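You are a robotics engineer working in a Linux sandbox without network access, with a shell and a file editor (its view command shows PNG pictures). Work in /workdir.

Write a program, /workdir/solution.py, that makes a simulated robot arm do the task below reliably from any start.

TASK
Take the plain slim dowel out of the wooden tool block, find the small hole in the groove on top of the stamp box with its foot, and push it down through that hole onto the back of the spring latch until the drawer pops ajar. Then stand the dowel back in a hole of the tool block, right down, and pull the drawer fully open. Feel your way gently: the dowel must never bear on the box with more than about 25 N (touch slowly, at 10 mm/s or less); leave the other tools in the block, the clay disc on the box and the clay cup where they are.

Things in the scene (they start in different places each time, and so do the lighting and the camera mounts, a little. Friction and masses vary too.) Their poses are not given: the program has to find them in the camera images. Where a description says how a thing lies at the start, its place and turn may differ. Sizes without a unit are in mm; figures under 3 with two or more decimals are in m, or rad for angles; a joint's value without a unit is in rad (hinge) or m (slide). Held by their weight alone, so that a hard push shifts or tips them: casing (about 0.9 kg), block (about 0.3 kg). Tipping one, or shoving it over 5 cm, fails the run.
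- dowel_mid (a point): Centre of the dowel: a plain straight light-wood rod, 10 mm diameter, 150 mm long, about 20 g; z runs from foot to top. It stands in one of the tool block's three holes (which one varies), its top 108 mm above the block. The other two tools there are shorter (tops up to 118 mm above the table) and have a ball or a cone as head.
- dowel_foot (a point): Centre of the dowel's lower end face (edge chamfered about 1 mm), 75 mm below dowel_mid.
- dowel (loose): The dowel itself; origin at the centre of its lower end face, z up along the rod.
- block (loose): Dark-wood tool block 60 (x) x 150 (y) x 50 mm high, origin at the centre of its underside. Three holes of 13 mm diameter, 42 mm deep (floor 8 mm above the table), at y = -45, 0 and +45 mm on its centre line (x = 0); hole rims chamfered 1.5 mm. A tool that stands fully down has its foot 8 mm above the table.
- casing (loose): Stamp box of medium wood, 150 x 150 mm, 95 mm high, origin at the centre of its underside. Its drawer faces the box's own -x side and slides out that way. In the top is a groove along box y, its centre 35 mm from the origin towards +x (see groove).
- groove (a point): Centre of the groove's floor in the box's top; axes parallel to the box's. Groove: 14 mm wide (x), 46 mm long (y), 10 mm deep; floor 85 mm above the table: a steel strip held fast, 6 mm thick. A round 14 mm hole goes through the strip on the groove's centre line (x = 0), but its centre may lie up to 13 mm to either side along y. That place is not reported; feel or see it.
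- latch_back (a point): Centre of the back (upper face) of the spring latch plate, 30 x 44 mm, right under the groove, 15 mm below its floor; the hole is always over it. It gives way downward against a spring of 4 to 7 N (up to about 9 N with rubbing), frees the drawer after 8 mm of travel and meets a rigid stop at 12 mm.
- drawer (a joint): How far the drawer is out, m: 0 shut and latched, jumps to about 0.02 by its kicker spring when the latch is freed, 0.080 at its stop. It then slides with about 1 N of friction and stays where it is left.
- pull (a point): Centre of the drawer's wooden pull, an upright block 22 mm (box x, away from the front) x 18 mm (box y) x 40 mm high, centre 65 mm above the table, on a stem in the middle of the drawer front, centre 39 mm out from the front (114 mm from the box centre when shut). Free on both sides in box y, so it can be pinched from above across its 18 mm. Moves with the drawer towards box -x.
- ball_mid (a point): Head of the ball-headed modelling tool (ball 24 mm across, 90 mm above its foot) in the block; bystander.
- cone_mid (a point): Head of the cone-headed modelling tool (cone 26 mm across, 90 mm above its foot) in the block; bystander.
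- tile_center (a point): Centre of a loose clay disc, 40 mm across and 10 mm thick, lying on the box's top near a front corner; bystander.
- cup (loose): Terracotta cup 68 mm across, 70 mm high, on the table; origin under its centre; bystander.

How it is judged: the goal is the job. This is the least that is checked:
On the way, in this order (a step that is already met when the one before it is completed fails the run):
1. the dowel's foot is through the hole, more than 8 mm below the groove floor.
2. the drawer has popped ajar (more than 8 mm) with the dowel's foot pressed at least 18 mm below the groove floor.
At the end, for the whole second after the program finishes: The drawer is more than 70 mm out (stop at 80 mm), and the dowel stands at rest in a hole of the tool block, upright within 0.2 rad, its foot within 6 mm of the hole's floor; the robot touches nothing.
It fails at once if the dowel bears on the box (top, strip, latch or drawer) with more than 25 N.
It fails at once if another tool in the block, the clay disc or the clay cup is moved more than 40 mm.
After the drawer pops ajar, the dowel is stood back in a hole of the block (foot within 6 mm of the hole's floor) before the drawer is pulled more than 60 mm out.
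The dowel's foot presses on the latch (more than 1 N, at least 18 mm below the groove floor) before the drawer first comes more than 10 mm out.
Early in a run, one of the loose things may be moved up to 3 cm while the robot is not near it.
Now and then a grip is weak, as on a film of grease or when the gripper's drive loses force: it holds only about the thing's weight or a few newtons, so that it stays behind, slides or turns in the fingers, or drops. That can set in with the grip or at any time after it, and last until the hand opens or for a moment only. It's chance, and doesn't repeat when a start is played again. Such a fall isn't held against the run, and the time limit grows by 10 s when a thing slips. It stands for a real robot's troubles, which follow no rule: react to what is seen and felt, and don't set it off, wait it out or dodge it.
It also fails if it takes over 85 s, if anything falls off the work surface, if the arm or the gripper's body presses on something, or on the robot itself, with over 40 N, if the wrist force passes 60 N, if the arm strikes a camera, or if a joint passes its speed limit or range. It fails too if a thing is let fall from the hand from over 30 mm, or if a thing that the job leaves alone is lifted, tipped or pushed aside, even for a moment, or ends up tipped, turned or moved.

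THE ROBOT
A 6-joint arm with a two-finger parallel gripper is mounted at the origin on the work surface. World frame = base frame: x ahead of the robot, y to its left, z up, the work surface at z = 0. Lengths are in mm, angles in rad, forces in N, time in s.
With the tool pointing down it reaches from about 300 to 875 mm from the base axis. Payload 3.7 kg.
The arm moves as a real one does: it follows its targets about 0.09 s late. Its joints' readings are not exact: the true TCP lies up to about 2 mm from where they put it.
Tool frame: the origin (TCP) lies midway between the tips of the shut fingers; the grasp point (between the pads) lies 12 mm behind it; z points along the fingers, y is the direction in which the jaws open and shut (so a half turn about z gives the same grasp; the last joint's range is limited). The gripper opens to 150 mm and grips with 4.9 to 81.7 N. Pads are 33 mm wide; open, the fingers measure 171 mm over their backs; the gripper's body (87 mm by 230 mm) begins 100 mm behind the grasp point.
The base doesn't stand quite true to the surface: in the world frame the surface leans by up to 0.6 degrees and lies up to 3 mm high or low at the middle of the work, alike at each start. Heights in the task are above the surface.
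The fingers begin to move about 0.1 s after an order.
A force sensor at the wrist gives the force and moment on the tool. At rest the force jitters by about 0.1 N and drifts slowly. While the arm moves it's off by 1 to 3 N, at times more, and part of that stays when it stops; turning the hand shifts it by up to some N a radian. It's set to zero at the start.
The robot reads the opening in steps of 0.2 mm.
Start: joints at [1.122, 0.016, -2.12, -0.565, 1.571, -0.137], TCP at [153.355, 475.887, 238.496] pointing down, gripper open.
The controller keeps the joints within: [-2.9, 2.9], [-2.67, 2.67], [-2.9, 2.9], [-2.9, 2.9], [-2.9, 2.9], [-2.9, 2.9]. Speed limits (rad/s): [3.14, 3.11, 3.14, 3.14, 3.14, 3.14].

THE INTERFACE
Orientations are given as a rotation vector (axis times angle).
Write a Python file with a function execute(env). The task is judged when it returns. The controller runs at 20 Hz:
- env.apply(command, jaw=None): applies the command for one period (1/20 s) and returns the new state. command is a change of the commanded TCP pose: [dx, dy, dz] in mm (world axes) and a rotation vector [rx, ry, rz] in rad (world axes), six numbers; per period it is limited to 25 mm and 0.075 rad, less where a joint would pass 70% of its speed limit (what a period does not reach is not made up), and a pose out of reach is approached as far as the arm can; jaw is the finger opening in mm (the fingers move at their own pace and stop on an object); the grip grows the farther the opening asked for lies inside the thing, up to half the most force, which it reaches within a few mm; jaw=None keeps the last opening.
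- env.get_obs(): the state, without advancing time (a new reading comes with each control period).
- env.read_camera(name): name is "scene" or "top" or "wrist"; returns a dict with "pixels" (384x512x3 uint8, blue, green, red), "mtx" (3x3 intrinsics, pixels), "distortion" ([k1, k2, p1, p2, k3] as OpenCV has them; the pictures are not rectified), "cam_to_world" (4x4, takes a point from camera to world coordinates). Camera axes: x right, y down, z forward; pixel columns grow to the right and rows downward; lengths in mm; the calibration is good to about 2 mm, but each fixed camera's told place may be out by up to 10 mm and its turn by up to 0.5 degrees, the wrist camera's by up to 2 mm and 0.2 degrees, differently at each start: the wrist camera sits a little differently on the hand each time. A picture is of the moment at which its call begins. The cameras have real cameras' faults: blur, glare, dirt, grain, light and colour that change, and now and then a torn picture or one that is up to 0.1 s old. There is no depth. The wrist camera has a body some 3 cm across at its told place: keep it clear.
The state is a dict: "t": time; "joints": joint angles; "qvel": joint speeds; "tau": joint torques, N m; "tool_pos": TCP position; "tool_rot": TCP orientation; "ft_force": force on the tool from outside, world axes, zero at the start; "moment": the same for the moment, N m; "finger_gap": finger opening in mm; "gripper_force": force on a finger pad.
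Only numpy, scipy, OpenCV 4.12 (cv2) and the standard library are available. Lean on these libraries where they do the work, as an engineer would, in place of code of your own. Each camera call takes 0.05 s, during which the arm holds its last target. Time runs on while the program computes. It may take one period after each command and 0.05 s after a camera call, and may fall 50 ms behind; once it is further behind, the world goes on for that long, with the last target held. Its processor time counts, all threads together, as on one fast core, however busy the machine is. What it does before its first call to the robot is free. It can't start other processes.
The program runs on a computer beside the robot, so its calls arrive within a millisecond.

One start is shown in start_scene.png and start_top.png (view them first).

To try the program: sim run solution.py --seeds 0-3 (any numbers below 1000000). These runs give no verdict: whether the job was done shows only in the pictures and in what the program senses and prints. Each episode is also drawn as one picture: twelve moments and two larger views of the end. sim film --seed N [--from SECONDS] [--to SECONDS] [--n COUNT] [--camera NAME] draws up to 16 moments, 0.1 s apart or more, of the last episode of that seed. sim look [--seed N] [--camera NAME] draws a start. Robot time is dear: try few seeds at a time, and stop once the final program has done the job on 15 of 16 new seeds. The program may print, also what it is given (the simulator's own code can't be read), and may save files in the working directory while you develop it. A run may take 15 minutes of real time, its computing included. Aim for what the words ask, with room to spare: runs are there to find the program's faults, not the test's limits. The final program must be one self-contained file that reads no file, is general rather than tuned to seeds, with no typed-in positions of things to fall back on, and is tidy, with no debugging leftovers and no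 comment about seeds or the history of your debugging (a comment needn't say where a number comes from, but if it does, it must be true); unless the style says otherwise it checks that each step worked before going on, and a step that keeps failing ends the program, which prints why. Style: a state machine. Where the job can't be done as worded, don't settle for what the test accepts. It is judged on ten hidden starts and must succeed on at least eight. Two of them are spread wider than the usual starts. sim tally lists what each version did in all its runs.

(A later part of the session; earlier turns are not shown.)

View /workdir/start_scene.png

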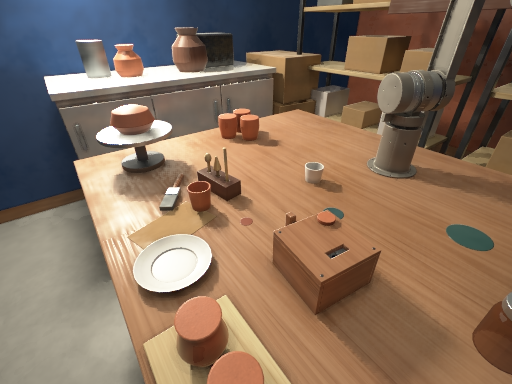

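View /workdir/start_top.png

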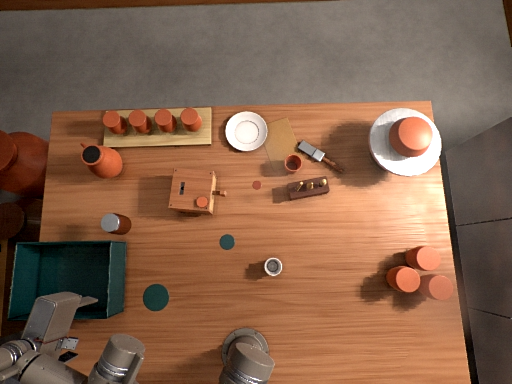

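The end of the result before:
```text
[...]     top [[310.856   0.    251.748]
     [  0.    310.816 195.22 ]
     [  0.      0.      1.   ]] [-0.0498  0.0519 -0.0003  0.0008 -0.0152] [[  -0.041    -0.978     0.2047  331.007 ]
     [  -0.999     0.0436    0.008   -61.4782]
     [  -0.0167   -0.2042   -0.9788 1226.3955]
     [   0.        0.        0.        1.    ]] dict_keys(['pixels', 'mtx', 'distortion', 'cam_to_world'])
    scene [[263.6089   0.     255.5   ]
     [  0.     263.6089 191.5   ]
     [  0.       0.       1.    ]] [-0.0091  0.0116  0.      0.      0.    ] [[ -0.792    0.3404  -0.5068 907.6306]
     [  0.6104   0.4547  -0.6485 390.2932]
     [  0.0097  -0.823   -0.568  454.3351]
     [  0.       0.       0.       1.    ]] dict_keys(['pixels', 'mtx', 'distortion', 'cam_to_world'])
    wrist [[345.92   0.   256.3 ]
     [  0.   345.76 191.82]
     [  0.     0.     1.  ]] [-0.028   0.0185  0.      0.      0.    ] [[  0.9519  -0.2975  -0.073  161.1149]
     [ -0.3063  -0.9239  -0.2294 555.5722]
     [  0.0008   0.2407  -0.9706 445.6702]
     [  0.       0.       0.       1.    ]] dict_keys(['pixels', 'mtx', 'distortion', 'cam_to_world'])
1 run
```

```bash
cd /workdir; cat > probe1.py <<'E'
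import numpy as np, pickle, time, os, glob
from scipy.spatial.transform import Rotation as Rot
np.set_printoptions(precision=3,suppress=True)
def down(yaw): return Rot.from_euler('z',yaw)*Rot.from_euler('x',np.pi)
def execute(env):
    D=[]
    def snap(n,tag):
        o=env.get_obs(); c=env.read_camera(n); D.append(dict(tag=tag,name=n,obs=o,**c))
    def move(p,yaw,T,jaw=None):
        o=env.get_obs(); dp=np.array(p)-o['tool_pos']; dr=(down(yaw)*Rot.from_rotvec(o['tool_rot']).inv()).as_rotvec()
        n=int(T*20); s=np.linspace(0,1,n+1); s=s**3*(10-15*s+6*s*s)
        for d in np.diff(s): o=env.apply(np.r_[dp*d,dr*d],jaw)
        for i in range(6):
            o=env.apply(np.zeros(6))
        print(o['t'],o['tool_pos']-p,o['ft_force'],o['joints'])
    snap('top','top');snap('top','top2');snap('scene','scene')
    move([500,200,260],0,1.8); snap('wrist','box')
    move([500,0,400],0,1.2); snap('wrist','survey')
    move([520,-170,230],0,1.2); snap('wrist','block')
    pickle.dump(D,open('data/p1_%d.pkl'%len(glob.glob('data/p1_*')),'wb'))
E
for s in 1 2 3 5 6 7; do sim run probe1.py --seeds $s; done; ls data
cat > mont.py <<'E'
import cv2,numpy as np
def mont(I,n,fn='m.png'):
    I=list(I)
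    while len(I)%n: I.append(I[0]*0)
    cv2.imwrite(fn,np.vstack([np.hstack(I[i:i+n]) for i in range(0,len(I),n)]))
E
python3 -c "
from mont import *;import pickle,glob
mont([d['pixels'] for f in sorted(glob.glob('data/p1_*')) for d in pickle.load(open(f,'rb'))[3:]],3)"
```

View /workdir/m.png

```text
seed 1: ran (6.7 s)
  peaks (forces smoothed over 0.04 s; joint_speed as a share of its limit): {'wrist_N': 1.25, 'joint_speed': 0.31}
  printed:
    2.25 [-0.082  0.701  0.73 ] [-1.947  0.193  0.033] [ 0.255  0.077 -1.977 -0.485  1.57   0.255]
    3.8 [ 0.015 -0.272 -0.201] [-1.653  0.51  -0.404] [-0.137 -0.106 -1.711 -0.034  1.57  -0.137]
    5.35 [ 0.122  0.098 -0.118] [-2.049  0.327  0.242] [-0.441  0.138 -2.014 -0.581  1.571 -0.441]
seed 1 drawn, picture: /workdir/pics/film_2_1.png
1 run
seed 2: ran (6.7 s)
  peaks (forces smoothed over 0.04 s; joint_speed as a share of its limit): {'wrist_N': 1.25, 'joint_speed': 0.31}
  printed:
    2.25 [-0.086  0.702  0.727] [-0.851 -0.448  0.056] [ 0.255  0.077 -1.977 -0.485  1.57   0.255]
    3.8 [ 0.012 -0.27  -0.203] [-0.542 -0.589  0.403] [-0.137 -0.106 -1.711 -0.034  1.57  -0.137]
    5.35 [ 0.122  0.097 -0.122] [-0.77  -0.432  0.093] [-0.441  0.138 -2.014 -0.581  1.571 -0.441]
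seed 2 drawn, picture: /workdir/pics/film_3_2.png
1 run
seed 3: ran (6.7 s)
  peaks (forces smoothed over 0.04 s; joint_speed as a share of its limit): {'wrist_N': 1.25, 'joint_speed': 0.31}
  printed:
    2.25 [-0.083  0.703  0.727] [-0.003 -0.783 -0.577] [ 0.255  0.077 -1.977 -0.485  1.57   0.255]
    3.8 [ 0.014 -0.274 -0.206] [ 0.077 -0.609 -0.426] [-0.137 -0.106 -1.711 -0.034  1.57  -0.137]
    5.35 [ 0.123  0.101 -0.122] [ 0.422 -0.571 -0.502] [-0.441  0.138 -2.014 -0.581  1.571 -0.441]
seed 3 drawn, picture: /workdir/pics/film_4_3.png
1 run
seed 5: ran (6.7 s)
  peaks (forces smoothed over 0.04 s; joint_speed as a share of its limit): {'wrist_N': 1.25, 'joint_speed': 0.31}
  printed:
    2.25 [-0.084  0.702  0.728] [ 1.031 -0.451 -0.125] [ 0.255  0.077 -1.977 -0.485  1.57   0.255]
    3.8 [ 0.016 -0.271 -0.2  ] [ 1.325 -0.707 -0.193] [-0.137 -0.106 -1.711 -0.034  1.57  -0.137]
    5.35 [ 0.122  0.099 -0.12 ] [ 1.529 -0.326  0.05 ] [-0.441  0.138 -2.014 -0.581  1.571 -0.441]
seed 5 drawn, picture: /workdir/pics/film_5_5.png
1 run
seed 6: ran (6.7 s)
  peaks (forces smoothed over 0.04 s; joint_speed as a share of its limit): {'wrist_N': 1.25, 'joint_speed': 0.31}
  printed:
    2.25 [-0.083  0.702  0.728] [ 0.68  -1.467 -0.097] [ 0.255  0.077 -1.977 -0.485  1.57   0.255]
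    3.8 [ 0.014 -0.27  -0.204] [ 0.83  -1.533 -0.086] [-0.137 -0.106 -1.711 -0.034  1.57  -0.137]
    5.35 [ 0.122  0.095 -0.12 ] [ 0.637 -1.585 -0.016] [-0.441  0.138 -2.014 -0.581  1.571 -0.441]
seed 6 drawn, picture: /workdir/pics/film_6_6.png
1 run
seed 7: ran (6.7 s)
  peaks (forces smoothed over 0.04 s; joint_speed as a share of its limit): {'wrist_N': 1.25, 'joint_speed': 0.31}
  printed:
    2.25 [-0.085  0.701  0.725] [-0.307 -1.038 -0.17 ] [ 0.255  0.077 -1.977 -0.485  1.57   0.255]
    3.8 [ 0.013 -0.273 -0.202] [-0.3   -1.212 -0.2  ] [-0.137 -0.106 -1.711 -0.034  1.57  -0.137]
    5.35 [ 0.122  0.099 -0.121] [-0.47  -1.223  0.108] [-0.441  0.138 -2.014 -0.581  1.571 -0.441]
seed 7 drawn, picture: /workdir/pics/film_7_7.png
1 run
p1_0.pkl
p1_1.pkl
p1_2.pkl
p1_3.pkl
p1_4.pkl
p1_5.pkl
```

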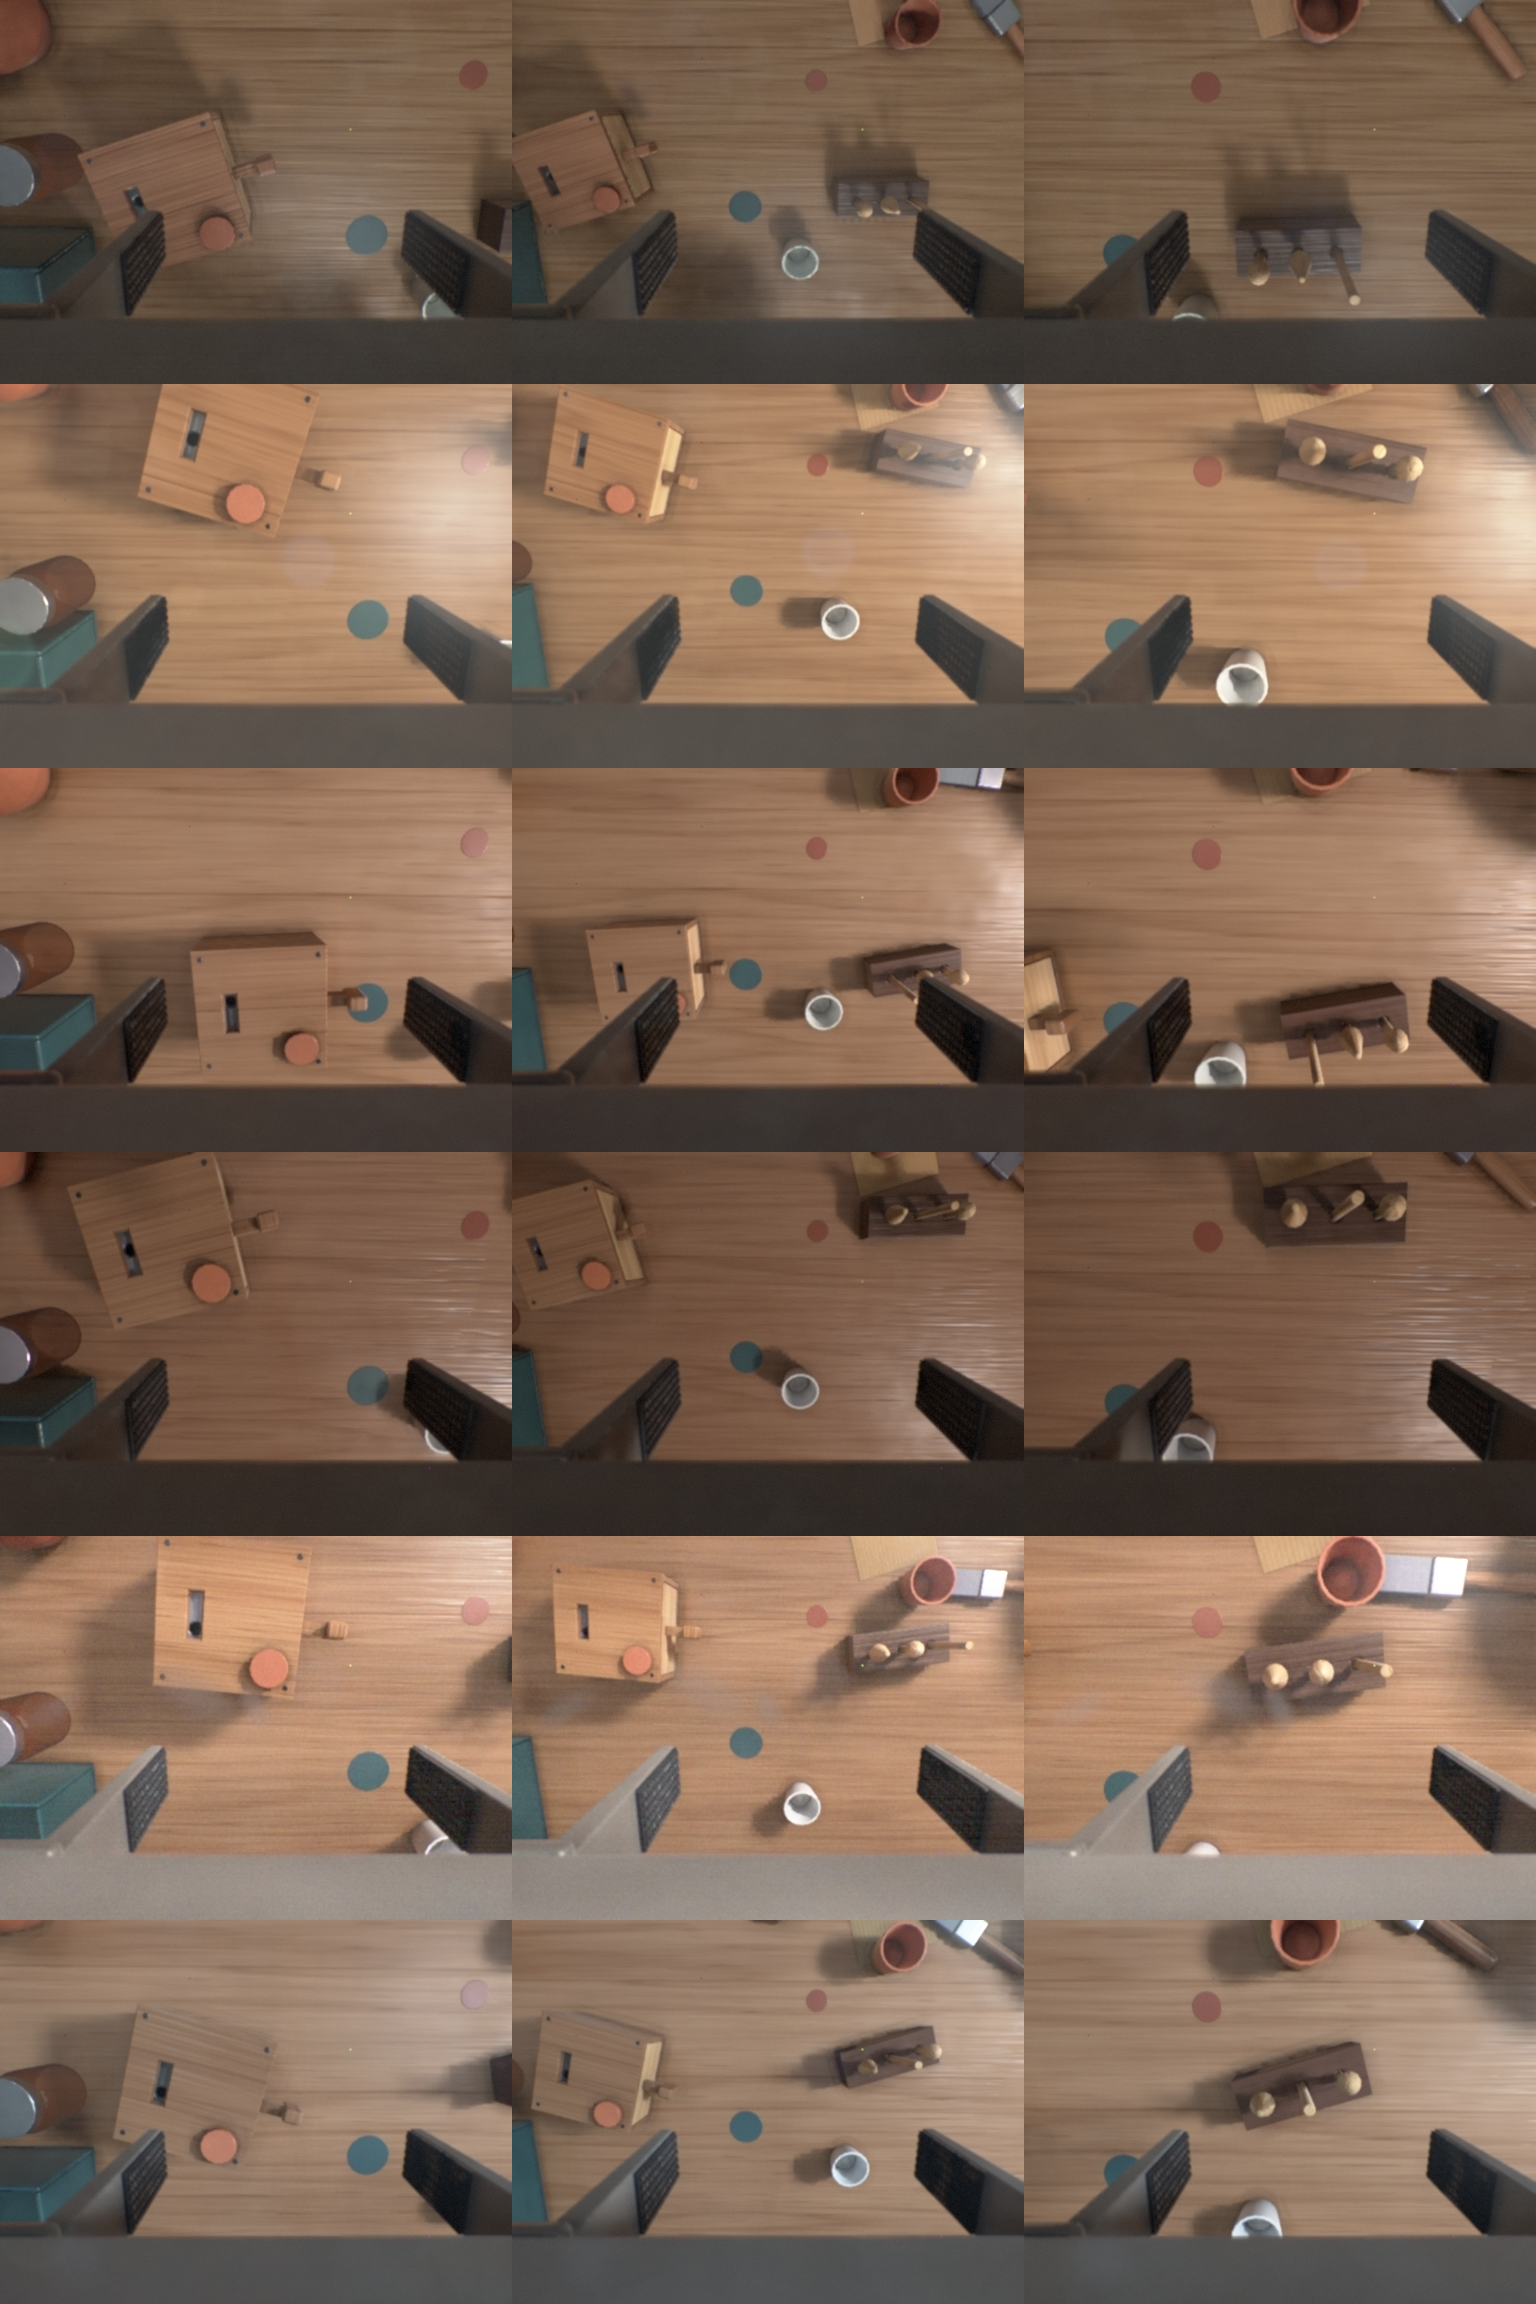

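```bash
cd /workdir; cat > t1.py <<'E'
from mont import *;import pickle,glob
def proj(d,P):
    T=d['cam_to_world'];Q=(P-T[:3,3])@T[:3,:3];x=Q[...,0]/Q[...,2];y=Q[...,1]/Q[...,2];k=d['distortion'];r=x*x+y*y
    f=1+r*(k[0]+r*(k[1]+r*k[4]));K=d['mtx']
    return np.stack([K[0,0]*(x*f+2*k[2]*x*y+k[3]*(r+2*x*x))+K[0,2],K[1,1]*(y*f+2*k[3]*x*y+k[2]*(r+2*y*y))+K[1,2]],-1)
def ortho(d,c,z,h,res):
    g=np.arange(-h,h,res);X,Y=np.meshgrid(c[0]-g,c[1]-g,indexing='ij');uv=proj(d,np.stack([X,Y,X*0+z],-1)).astype('f4')
    return cv2.remap(d['pixels'],uv,None,cv2.INTER_CUBIC)
if __name__=='__main__':
    I=[]
    for f in sorted(glob.glob('data/p1_*')):
        D=pickle.load(open(f,'rb'))
        I.append(ortho(D[0],(550,0),70,384,1.5)[100:-100])
    mont(I,3)
    I=[]
    for f in sorted(glob.glob('data/p1_*'))[:6]:
        D=pickle.load(open(f,'rb'))
        I.append(ortho(D[3],(540,220),95,170,.66))
    mont(I,3,'m2.png')
E
python3 t1.py
```

View /workdir/m.png

View /workdir/m2.png

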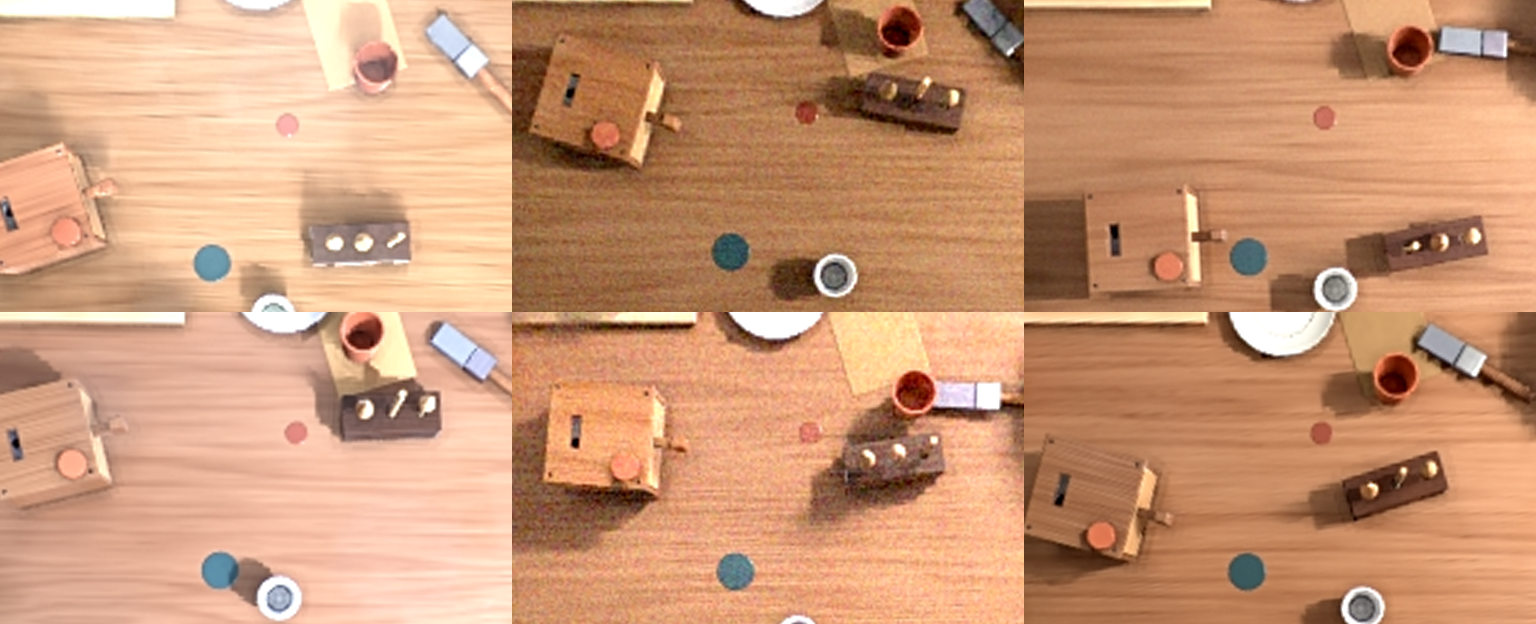

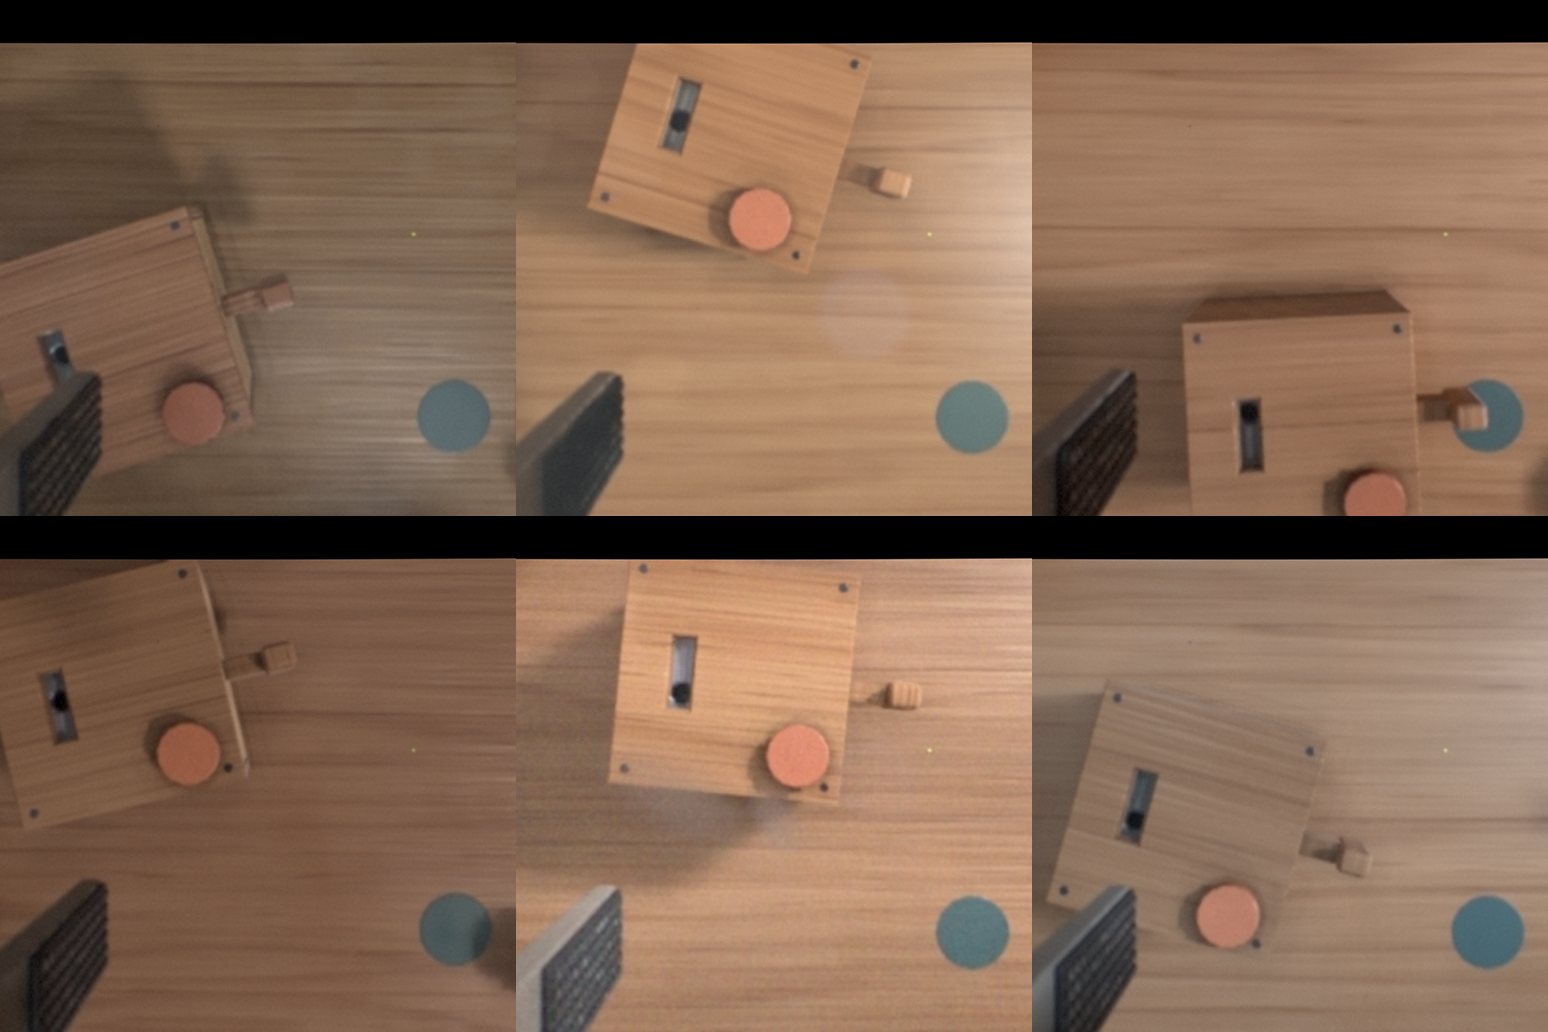

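```bash
cd /workdir; cat > vis.py <<'E'
import cv2
import numpy as np
from scipy import ndimage, optimize
from scipy.spatial.transform import Rotation as Rot

BOX_TOP, BLOCK_TOP = 95.0, 50.0
SCREW = 66.0

def rot2(a):
    return np.array([[np.cos(a), -np.sin(a)], [np.sin(a), np.cos(a)]])

def place(pose, x, y, z):
    """World points of (x, y, z) given in the frame pose = (x, y, z, yaw)."""
    c, s = np.cos(pose[3]), np.sin(pose[3])
    return np.stack(np.broadcast_arrays(pose[0] + c * x - s * y, pose[1] + s * x + c * y, pose[2] + z), -1)

def span(half, step):
    n = int(round(half / step))
    return np.arange(-n, n + 1) * step

class View:
    def __init__(self, shots):
        self.K, self.dist, self.T = (np.asarray(shots[-1][k], float) for k in ("mtx", "distortion", "cam_to_world"))
        self.bgr = np.mean([s["pixels"] for s in shots], axis=0, dtype=np.float32)
        self.log = np.log(self.bgr + 8)
        self.eye = self.T[:3, 3]

    def project(self, P):
        Q = (P - self.eye) @ self.T[:3, :3]
        x, y = Q[..., 0] / Q[..., 2], Q[..., 1] / Q[..., 2]
        k1, k2, p1, p2, k3 = self.dist
        r = np.minimum(x * x + y * y, 1.6)
        f = 1 + r * (k1 + r * (k2 + r * k3))
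        u = x * f + 2 * p1 * x * y + p2 * (r + 2 * x * x)
        v = y * f + 2 * p2 * x * y + p1 * (r + 2 * y * y)
        return np.stack([self.K[0, 0] * u + self.K[0, 2], self.K[1, 1] * v + self.K[1, 2]], -1)

    def sample(self, P, img=None):
        uv = self.project(P).astype(np.float32)
        img = self.log if img is None else img
        out = cv2.remap(img, uv.reshape(-1, uv.shape[-2], 2), None, cv2.INTER_LINEAR, borderMode=cv2.BORDER_REPLICATE)
        return out.reshape(P.shape[:-1] + img.shape[2:])

    def plan(self, pose, xs, ys, z, img=None):
        return self.sample(place(pose, xs[:, None], ys[None, :], z), img)

def soft_rect(x, y, hx, hy, soft):
    return np.clip((hx - abs(x)) / soft + .5, 0, 1) * np.clip((hy - abs(y)) / soft + .5, 0, 1)

def soft_disc(x, y, r, soft):
    return np.clip((r - np.hypot(x, y)) / soft + .5, 0, 1)

def search(view, img, centre, half, z, res, radius, pattern, yaws, count=1):
    """Best places of a flat pattern(x, y) by normalised correlation."""
    xs, ys, g = span(half[0] + radius, res), span(half[1] + radius, res), span(radius, res)
    plan = view.plan((centre[0], centre[1], 0, 0), xs, ys, z, img)
    X, Y = np.meshgrid(g, g, indexing="ij")
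    maps = []
    for a in yaws:
        t, w = pattern(np.cos(a) * X + np.sin(a) * Y, np.cos(a) * Y - np.sin(a) * X)
        w = (w / w.sum()).astype(np.float32)
        t = t - (t * w).sum()
        t = (t * w / np.sqrt((t * t * w).sum())).astype(np.float32)
        corr = lambda a, b: cv2.matchTemplate(a, b, cv2.TM_CCORR)
        var = corr(plan * plan, w) - corr(plan, w) ** 2
        maps.append(corr(plan, t) / np.sqrt(np.maximum(var, 0) + 0.04 ** 2))
    best, arg = np.max(maps, 0), np.argmax(maps, 0)
    peaks = np.argwhere(best == ndimage.maximum_filter(best, int(70 / res)))
    peaks = sorted(peaks.tolist(), key=lambda p: -best[p[0], p[1]])[:count]
    n = len(g) // 2
    return [(best[i, j], np.array([centre[0] + xs[i + n], centre[1] + ys[j + n], 0, yaws[arg[i, j]]])) for i, j in peaks]

def groove_pattern(x, y):
    return -soft_rect(x, y, 7, 23, 4), soft_rect(x, y, 30, 42, 4)

def block_pattern(x, y):
    return -soft_rect(x, y, 30, 75, 4), soft_rect(x, y, 44, 89, 4) - 0.8 * soft_rect(x, y, 16, 66, 4)

def red(view):
    r = view.log[..., 2]
    return r - r.mean()
E
cat > t2.py <<'E'
from vis import *;import pickle,glob,time
np.set_printoptions(precision=2,suppress=True,linewidth=200)
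for f in sorted(glob.glob('data/p1_*')):
    D=pickle.load(open(f,'rb'));v=View(D[:2]);t=time.process_time()
    yaws=np.arange(0,np.pi,np.pi/18)
    print(f)
    print(' box',[(round(float(s),2),p) for s,p in search(v,red(v),(560,0),(280,520),95,3,54,groove_pattern,yaws,3)])
    print(' blk',[(round(float(s),2),p) for s,p in search(v,red(v),(560,0),(280,520),50,4,100,block_pattern,yaws,3)],time.process_time()-t)
    for d in D[3:]:
        o=d['obs'];R=Rot.from_rotvec(o['tool_rot']).as_matrix();print('  ',R.T@(d['cam_to_world'][:3,3]-o['tool_pos']),np.degrees(Rot.from_matrix(R.T@d['cam_to_world'][:3,:3]).as_rotvec()),d['mtx'][0,0],d['mtx'][:2,2])
E
python3 t2.py
```

```text
data/p1_0.pkl
 box [(0.89, array([458.  , 363.  ,   0.  ,   1.92])), (0.74, array([ 656.  , -492.  ,    0.  ,    2.27])), (0.69, array([464.  , 225.  ,   0.  ,   1.92]))]
 blk [(0.59, array([ 712.  , -312.  ,    0.  ,    2.27])), (0.55, array([ 428., -156.,    0.,    0.])), (0.53, array([368.  ,  28.  ,   0.  ,   2.62]))] 0.08098493899999992
   [  78.46  -17.03 -207.83] [-10.92 -10.82  89.5 ] 345.92 [256.3  191.82]
   [  78.46  -17.03 -207.83] [-10.92 -10.82  89.5 ] 345.92 [256.3  191.82]
   [  78.46  -17.03 -207.83] [-10.92 -10.82  89.5 ] 345.92 [256.3  191.82]
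data/p1_1.pkl
 box [(0.78, array([644.  , 288.  ,   0.  ,   1.22])), (0.65, array([767.  ,  36.  ,   0.  ,   2.44])), (0.64, array([ 728.  , -312.  ,    0.  ,    2.44]))]
 blk [(0.63, array([ 636.  , -164.  ,    0.  ,    2.97])), (0.59, array([ 740.  , -148.  ,    0.  ,    2.97])), (0.58, array([760., 220.,   0.,   0.]))] 0.07085724699999996
   [  78.47  -17.03 -207.83] [-10.92 -10.82  89.5 ] 345.92 [256.3  191.82]
   [  78.47  -17.03 -207.83] [-10.92 -10.82  89.5 ] 345.92 [256.3  191.82]
   [  78.47  -17.03 -207.82] [-10.92 -10.82  89.5 ] 345.92 [256.3  191.82]
data/p1_2.pkl
 box [(0.82, array([422.  , 240.  ,   0.  ,   1.57])), (0.72, array([341., 225.,   0.,   0.])), (0.68, array([788.  ,  27.  ,   0.  ,   2.44]))]
 blk [(0.77, array([ 408.  , -172.  ,    0.  ,    0.17])), (0.6, array([412.  , 328.  ,   0.  ,   1.57])), (0.59, array([ 708.  , -148.  ,    0.  ,    0.17]))] 0.0685882069999999
   [  78.46  -17.03 -207.83] [-10.92 -10.82  89.5 ] 345.92 [256.3  191.82]
   [  78.46  -17.03 -207.83] [-10.92 -10.82  89.5 ] 345.92 [256.3  191.82]
   [  78.46  -17.03 -207.83] [-10.92 -10.82  89.5 ] 345.92 [256.3  191.82]
data/p1_3.pkl
 box [(0.81, array([578.  , 351.  ,   0.  ,   1.75])), (0.72, array([ 746.  , -261.  ,    0.  ,    1.05])), (0.69, array([758. , -96. ,   0. ,   0.7]))]
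 blk [(0.67, array([384.  ,  16.  ,   0.  ,   2.79])), (0.59, array([ 724.  , -320.  ,    0.  ,    2.44])), (0.55, array([700.  , 396.  ,   0.  ,   0.17]))] 0.068259018
   [  78.47  -17.03 -207.83] [-10.92 -10.82  89.5 ] 345.92 [256.3  191.82]
   [  78.47  -17.03 -207.82] [-10.92 -10.82  89.5 ] 345.92 [256.3  191.82]
   [  78.47  -17.03 -207.83] [-10.92 -10.82  89.5 ] 345.92 [256.3  191.82]
data/p1_4.pkl
 box [(0.75, array([599.  , 282.  ,   0.  ,   1.57])), (0.73, array([ 629., -264.,    0.,    0.])), (0.72, array([752., 135.,   0.,   0.]))]
 blk [(0.61, array([ 528.  , -152.  ,    0.  ,    0.17])), (0.59, array([828., 244.,   0.,   0.])), (0.54, array([496., 256.,   0.,   0.]))] 0.067217898
   [  78.46  -17.03 -207.83] [-10.92 -10.82  89.5 ] 345.92 [256.3  191.82]
   [  78.46  -17.03 -207.83] [-10.92 -10.82  89.5 ] 345.92 [256.3  191.82]
   [  78.46  -17.03 -207.83] [-10.92 -10.82  89.5 ] 345.92 [256.3  191.82]
data/p1_5.pkl
 box [(0.8, array([512. , 321. ,   0. ,   1.4])), (0.69, array([ 701.  , -237.  ,    0.  ,    2.62])), (0.63, array([752., 411.,   0.,   0.]))]
 blk [(0.7, array([ 508.  , -116.  ,    0.  ,    0.35])), (0.62, array([ 672.  , -132.  ,    0.  ,    0.17])), (0.55, array([748., 376.,   0.,   0.]))] 0.06638042
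   [  78.46  -17.03 -207.83] [-10.92 -10.82  89.5 ] 345.92 [256.3  191.82]
   [  78.46  -17.03 -207.83] [-10.92 -10.82  89.5 ] 345.92 [256.3  191.82]
   [  78.46  -17.02 -207.83] [-10.92 -10.82  89.5 ] 345.92 [256.3  191.82]
```

```bash
cd /workdir; cat > probe2.py <<'E'
import pickle, glob
def execute(env):
    D=[dict(name=n,**env.read_camera(n)) for n in ('top','top','top','scene')]
    pickle.dump(D,open('data/top_%03d_%d.pkl'%(len(glob.glob('data/top_*')),int(D[0]['pixels'].sum())%1000),'wb'))
E
sim run probe2.py --seeds 10-25 | grep -c ran; ls data | wc -l
cat >> vis.py <<'E'

def survey(view):
    """Ranked guesses at the groove's and the block's pose from the overhead picture."""
    yaws = np.arange(0, np.pi, np.pi / 18)
    r = red(view)
    area = ((560, 0), (280, 520))
    grooves, blocks = [], []
    for score, pose in search(view, r, *area, BOX_TOP, 3, 54, groove_pattern, yaws, 20):
        hue = view.log[..., 2] - view.log[..., 1]
        g = span(27, 3)
        ring = soft_disc(g[:, None], g, 18, 2) > .5
        rim = np.hypot(g[:, None], g) > 24
        clay = []
        for sx in (-1, 1):
            for sy in (-1, 1):
                for dx in (-9, 0, 9):
                    for dy in (-9, 0, 9):
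                        h = view.plan(pose, g + sx * 80 + dx, g + sy * 48 + dy, BOX_TOP + 10, hue)
                        clay.append(np.percentile(h[ring], 25) - np.percentile(h[rim], 75))
        wood = view.plan(pose, np.array([-25., -18, 18, 25]), span(30, 6), BOX_TOP, hue)
        steel = view.plan(pose, span(2, 2), span(15, 3), BOX_TOP - 5, hue)
        grooves.append((score + np.clip(2 * max(clay), 0, .25) + np.clip(np.percentile(wood,20) - steel.mean(), -.2, .15), pose, score, max(clay), np.percentile(wood,20) - steel.mean()))
    for score, pose in search(view, r, *area, BLOCK_TOP, 4, 100, block_pattern, yaws, 20):
        ys = span(66, 3)
        body = np.median(view.plan(pose, np.array([-22., 22]), ys, BLOCK_TOP, r))
        heads = [view.plan(pose, span(9, 3), y + span(12, 3), 98, r).max() - body for y in (-45, 0, 45)]
        sides = [np.median(view.plan(pose, np.array([s * 44.]), ys, BLOCK_TOP, r)) - body for s in (-1, 1)]
        sides += [np.median(view.plan(pose, span(24, 3), np.array([s * 92.]), BLOCK_TOP, r)) - body for s in (-1, 1)]
        blocks.append((score + np.clip(heads, 0, .4).mean() + 0.5*np.clip(sides, -.3, .3).mean(), pose, score, np.array(heads), np.array(sides)))
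    rank = lambda found: sorted(found, key=lambda f: -f[0])
    return rank(grooves), rank(blocks)
E
cat > t2.py <<'E'
from vis import *;from mont import *;import pickle,glob,time
np.set_printoptions(precision=2,suppress=True,linewidth=200,legacy='1.25')
I=[]
for f in sorted(glob.glob('data/p1_*'))+sorted(glob.glob('data/top_*')):
    D=pickle.load(open(f,'rb'));v=View(D[:2]);t=time.process_time()
    g,b=survey(v);print(f,time.process_time()-t)
    for q in g[:2]+b[:2]: print('   ',*[np.round(x,2) for x in q])
    im=D[0]['pixels'].copy()
    for q,h,z,c in ((g[0],(7,23),95,(0,255,0)),(b[0],(30,75),50,(255,255,0))):
        cv2.polylines(im,[v.project(place(q[1],np.array([1,1,-1,-1])*h[0],np.array([1,-1,-1,1])*h[1],z)).round().astype('i4')],True,c)
    I.append(im[90:300,70:400])
mont(I,5)
E
python3 t2.py
```

View /workdir/m.png

```text
16
22
data/p1_0.pkl 0.1784066820000001
    1.14 [458.   363.     0.     1.92] 0.89 0.05 0.19
    0.71 [386.   507.     0.     0.17] 0.56 -0.01 0.21
    1.09 [ 428. -156.    0.    0.] 0.55 [0.5 0.5 0.5] [0.36 0.16 0.47 0.43]
    0.91 [ 712.   -312.      0.      2.27] 0.59 [0.2  0.22 0.24] [0.23 0.23 0.23 0.13]
data/p1_1.pkl 0.1708283279999998
    0.95 [644.   288.     0.     1.22] 0.78 0.01 0.17
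    0.67 [407.    57.     0.     1.05] 0.52 -0.02 0.25
    1.13 [ 636.   -164.      0.      2.97] 0.63 [0.28 0.58 0.64] [0.59 0.74 0.52 0.28]
    0.97 [ 740.   -148.      0.      2.97] 0.59 [ 0.28  0.53 -0.15] [0.56 0.42 0.38 0.5 ]
data/p1_2.pkl 0.16568473299999997
    1.09 [422.   240.     0.     1.57] 0.82 0.13 0.03
    0.63 [341. 225.   0.   0.] 0.72 -0.01 -0.09
    1.1 [ 408.   -172.      0.      0.17] 0.77 [0.44 0.18 0.03] [0.49 0.52 0.09 0.37]
    0.89 [ 708.   -492.      0.      1.92] 0.49 [0.15 0.65 0.35] [0.82 0.06 0.11 0.69]
data/p1_3.pkl 0.162647985
    0.96 [578.   351.     0.     1.75] 0.81 0.02 0.1
    0.77 [ 746.   -261.      0.      1.05] 0.72 0.26 -0.28
    1.0 [ 648.   -176.      0.      0.17] 0.54 [0.73 0.73 0.17] [0.14 0.44 0.63 0.72]
    0.95 [384.    16.     0.     2.79] 0.67 [-0.42 -0.04  0.49] [0.45 0.45 0.44 0.42]
data/p1_4.pkl 0.170393059
    0.77 [752. 135.   0.   0.] 0.72 0.32 -0.6
    0.75 [599.   282.     0.     1.57] 0.75 0.01 -0.02
    0.97 [748. 192.   0.   0.] 0.42 [0.49 0.49 0.48] [0.5  0.59 0.53 0.38]
    0.97 [832. 304.   0.   0.] 0.54 [0.35 0.44 0.34] [ 0.3   0.43 -0.01 -0.02]
data/p1_5.pkl 0.1743863360000002
    0.98 [512.  321.    0.    1.4] 0.8 0.03 0.12
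    0.66 [392.    48.     0.     2.44] 0.51 -0.0 0.2
    1.01 [748. 376.   0.   0.] 0.55 [0.28 0.26 0.59] [0.25 0.64 0.31 0.61]
    0.99 [ 508.   -116.      0.      0.35] 0.7 [-0.02  0.35  0.16] [0.56 0.62 0.05 0.45]
data/top_000_340.pkl 0.16723378099999997
    0.9 [530.  354.    0.    1.4] 0.8 0.01 0.08
    0.77 [ 740.   -276.      0.      1.05] 0.72 0.13 -0.39
    1.09 [ 480.   -176.      0.      0.35] 0.57 [0.71 0.71 0.71] [0.63 0.08 0.7  0.65]
    1.01 [ 808.   -172.      0.      2.44] 0.56 [0.29 0.18 0.4 ] [0.32 0.32 0.33 0.33]
data/top_001_897.pkl 0.17307402699999974
    0.98 [467.   183.     0.     1.22] 0.88 0.01 0.09
    0.67 [380.   189.     0.     2.79] 0.74 -0.02 -0.07
    0.87 [648.  520.    0.    1.4] 0.52 [0.22 0.23 0.26] [0.27 0.06 0.26 0.29]
    0.79 [476.   268.     0.     1.22] 0.62 [0.05 0.07 0.08] [0.3  0.03 0.31 0.25]
data/top_002_713.pkl 0.17335147699999975
    1.07 [548.   252.     0.     1.92] 0.75 0.09 0.21
    0.58 [461.   225.     0.     0.17] 0.65 -0.02 -0.07
    0.95 [ 492.   -260.      0.      2.79] 0.63 [-0.14  0.73  0.18] [0.39 0.4  0.28 0.18]
    0.94 [ 716.   -208.      0.      2.62] 0.49 [0.21 0.38 0.33] [0.27 0.28 0.46 0.32]
data/top_003_796.pkl 0.17348805600000006
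    1.11 [479.   132.     0.     1.22] 0.87 0.1 0.04
    0.92 [389.    33.     0.     1.22] 0.77 -0.01 0.38
    1.03 [752. 396.   0.   0.] 0.58 [0.26 0.26 0.58] [0.26 0.61 0.29 0.59]
    1.02 [ 424.   -344.      0.      2.79] 0.71 [0.21 0.11 0.17] [0.41 0.76 0.72 0.36]
data/top_004_945.pkl 0.172592517
    1.01 [578.   342.     0.     1.92] 0.69 0.08 0.22
    0.83 [623.   219.     0.     1.92] 0.75 0.1 -0.12
    1.02 [624.   436.     0.     1.75] 0.51 [0.44 0.34 0.4 ] [0.33 0.35 0.28 0.22]
    1.02 [680.   400.     0.     0.35] 0.58 [0.34 0.25 0.46] [0.36 0.33 0.02 0.29]
data/top_005_454.pkl 0.1721889990000003
    1.06 [620.  285.    0.    1.4] 0.84 0.08 0.06
    0.57 [395.    51.     0.     1.22] 0.52 -0.01 0.05
    1.05 [ 544.   -144.      0.      2.79] 0.63 [0.08 0.61 0.61] [0.5  0.1  0.48 0.39]
    1.02 [740. 328.   0.   0.] 0.61 [0.33 0.24 0.25] [0.64 0.69 0.21 0.26]
data/top_006_821.pkl 0.17151964899999994
    1.22 [554.   111.     0.     1.75] 0.85 0.11 0.2
    0.67 [590.    -6.     0.     2.62] 0.67 0.0 -0.01
    1.06 [ 500. -320.    0.    0.] 0.6 [0.71 0.7  0.15] [0.42 0.45 0.2  0.54]
    0.93 [ 732.   -468.      0.      1.92] 0.52 [0.09 0.65 0.69] [0.68 0.16 0.14 0.62]
data/top_007_145.pkl 0.17077875900000006
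    1.07 [662.   162.     0.     1.57] 0.67 0.14 0.2
    0.69 [746. 255.   0.   0.] 0.64 0.16 -0.33
    1.12 [ 544.   -256.      0.      0.17] 0.7 [0.32 0.43 0.08] [0.65 0.46 0.29 0.57]
    1.03 [ 684.   -168.      0.      0.52] 0.65 [0.24 0.5  0.05] [0.46 0.58 0.52 0.48]
data/top_008_5.pkl 0.1675969610000001
    0.9 [758.   -75.     0.     0.52] 0.85 0.48 -0.34
    0.65 [401. 498.   0.   0.] 0.5 -0.01 0.2
    0.84 [ 500. -264.    0.    0.] 0.56 [0.29 0.19 0.01] [0.19 0.29 0.29 0.15]
    0.76 [548.   296.     0.     1.22] 0.61 [0.06 0.08 0.07] [0.21 0.04 0.21 0.21]
data/top_009_440.pkl 0.16928276900000006
    1.23 [545.   114.     0.     1.57] 0.83 0.13 0.26
    0.7 [755. 390.   0.   0.] 0.68 0.11 -0.35
    1.04 [ 684.   -508.      0.      2.09] 0.53 [0.56 1.33 0.64] [1.34 0.12 0.16 0.99]
    0.97 [ 476.   -368.      0.      0.17] 0.73 [ 0.08  0.28 -0.37] [0.51 0.4  0.06 0.32]
data/top_010_943.pkl 0.17281511699999985
    0.99 [557.   285.     0.     1.22] 0.82 0.08 0.02
    0.66 [404.    57.     0.     1.22] 0.51 -0.01 0.2
    0.99 [ 684. -104.    0.    0.] 0.57 [-0.26  0.62  0.5 ] [0.54 0.5  0.53 0.5 ]
    0.96 [ 536.   -212.      0.      2.97] 0.64 [0.03 0.71 0.14] [0.69 0.62 0.23 0.21]
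data/top_011_0.pkl 0.17455963600000013
    1.15 [623.  204.    0.    1.4] 0.8 0.12 0.12
    0.59 [ 311.   -135.      0.      1.75] 0.59 0.0 -0.0
    1.02 [ 680.   -500.      0.      2.09] 0.55 [0.9  0.92 0.32] [0.92 0.16 0.09 0.91]
    0.95 [ 576.   -284.      0.      0.35] 0.55 [0.6  0.6  0.05] [0.49 0.51 0.09 0.5 ]
data/top_012_789.pkl 0.17224653700000037
    1.0 [638.   189.     0.     1.75] 0.75 0.05 0.24
    0.81 [752. 135.   0.   0.] 0.76 0.17 -0.92
    1.09 [840. 240.   0.   0.] 0.61 [0.49 0.53 0.43] [ 0.24  0.45  0.56 -0.19]
    1.02 [540.   -64.     0.     0.87] 0.7 [-0.19  0.53  0.11] [0.46 0.47 0.34 0.46]
data/top_013_787.pkl 0.16743512100000046
    1.16 [428.   282.     0.     1.57] 0.84 0.09 0.17
    0.53 [746. 468.   0.   0.] 0.65 0.04 -0.33
    1.09 [ 404.   -140.      0.      0.17] 0.68 [ 0.92  0.92 -0.03] [0.4  0.47 0.25 0.38]
    1.08 [ 660.   -492.      0.      2.27] 0.56 [0.55 1.27 1.27] [1.27 0.19 0.14 1.07]
data/top_014_41.pkl 0.16672398199999972
    1.12 [584.   264.     0.     1.57] 0.74 0.12 0.19
    0.56 [389.    48.     0.     2.79] 0.51 -0.01 0.05
    1.03 [ 668.   -140.      0.      0.35] 0.61 [-0.24  0.6   0.43] [0.52 0.65 0.7  0.49]
    0.99 [ 540.   -168.      0.      0.17] 0.62 [0.95 0.12 0.17] [0.62 0.61 0.2  0.64]
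data/top_015_646.pkl 0.1652493530000001
    1.02 [551.   210.     0.     1.22] 0.78 0.05 0.15
    0.76 [839.   327.     0.     1.75] 0.61 -0.02 0.22
    0.92 [368. 520.   0.   0.] 0.46 [0.62 0.19 0.43] [0.18 1.05 0.8  0.37]
    0.89 [288.   -36.     0.     2.44] 0.5 [-0.29  0.41  0.41] [0.22 0.2  0.23 0.28]
```

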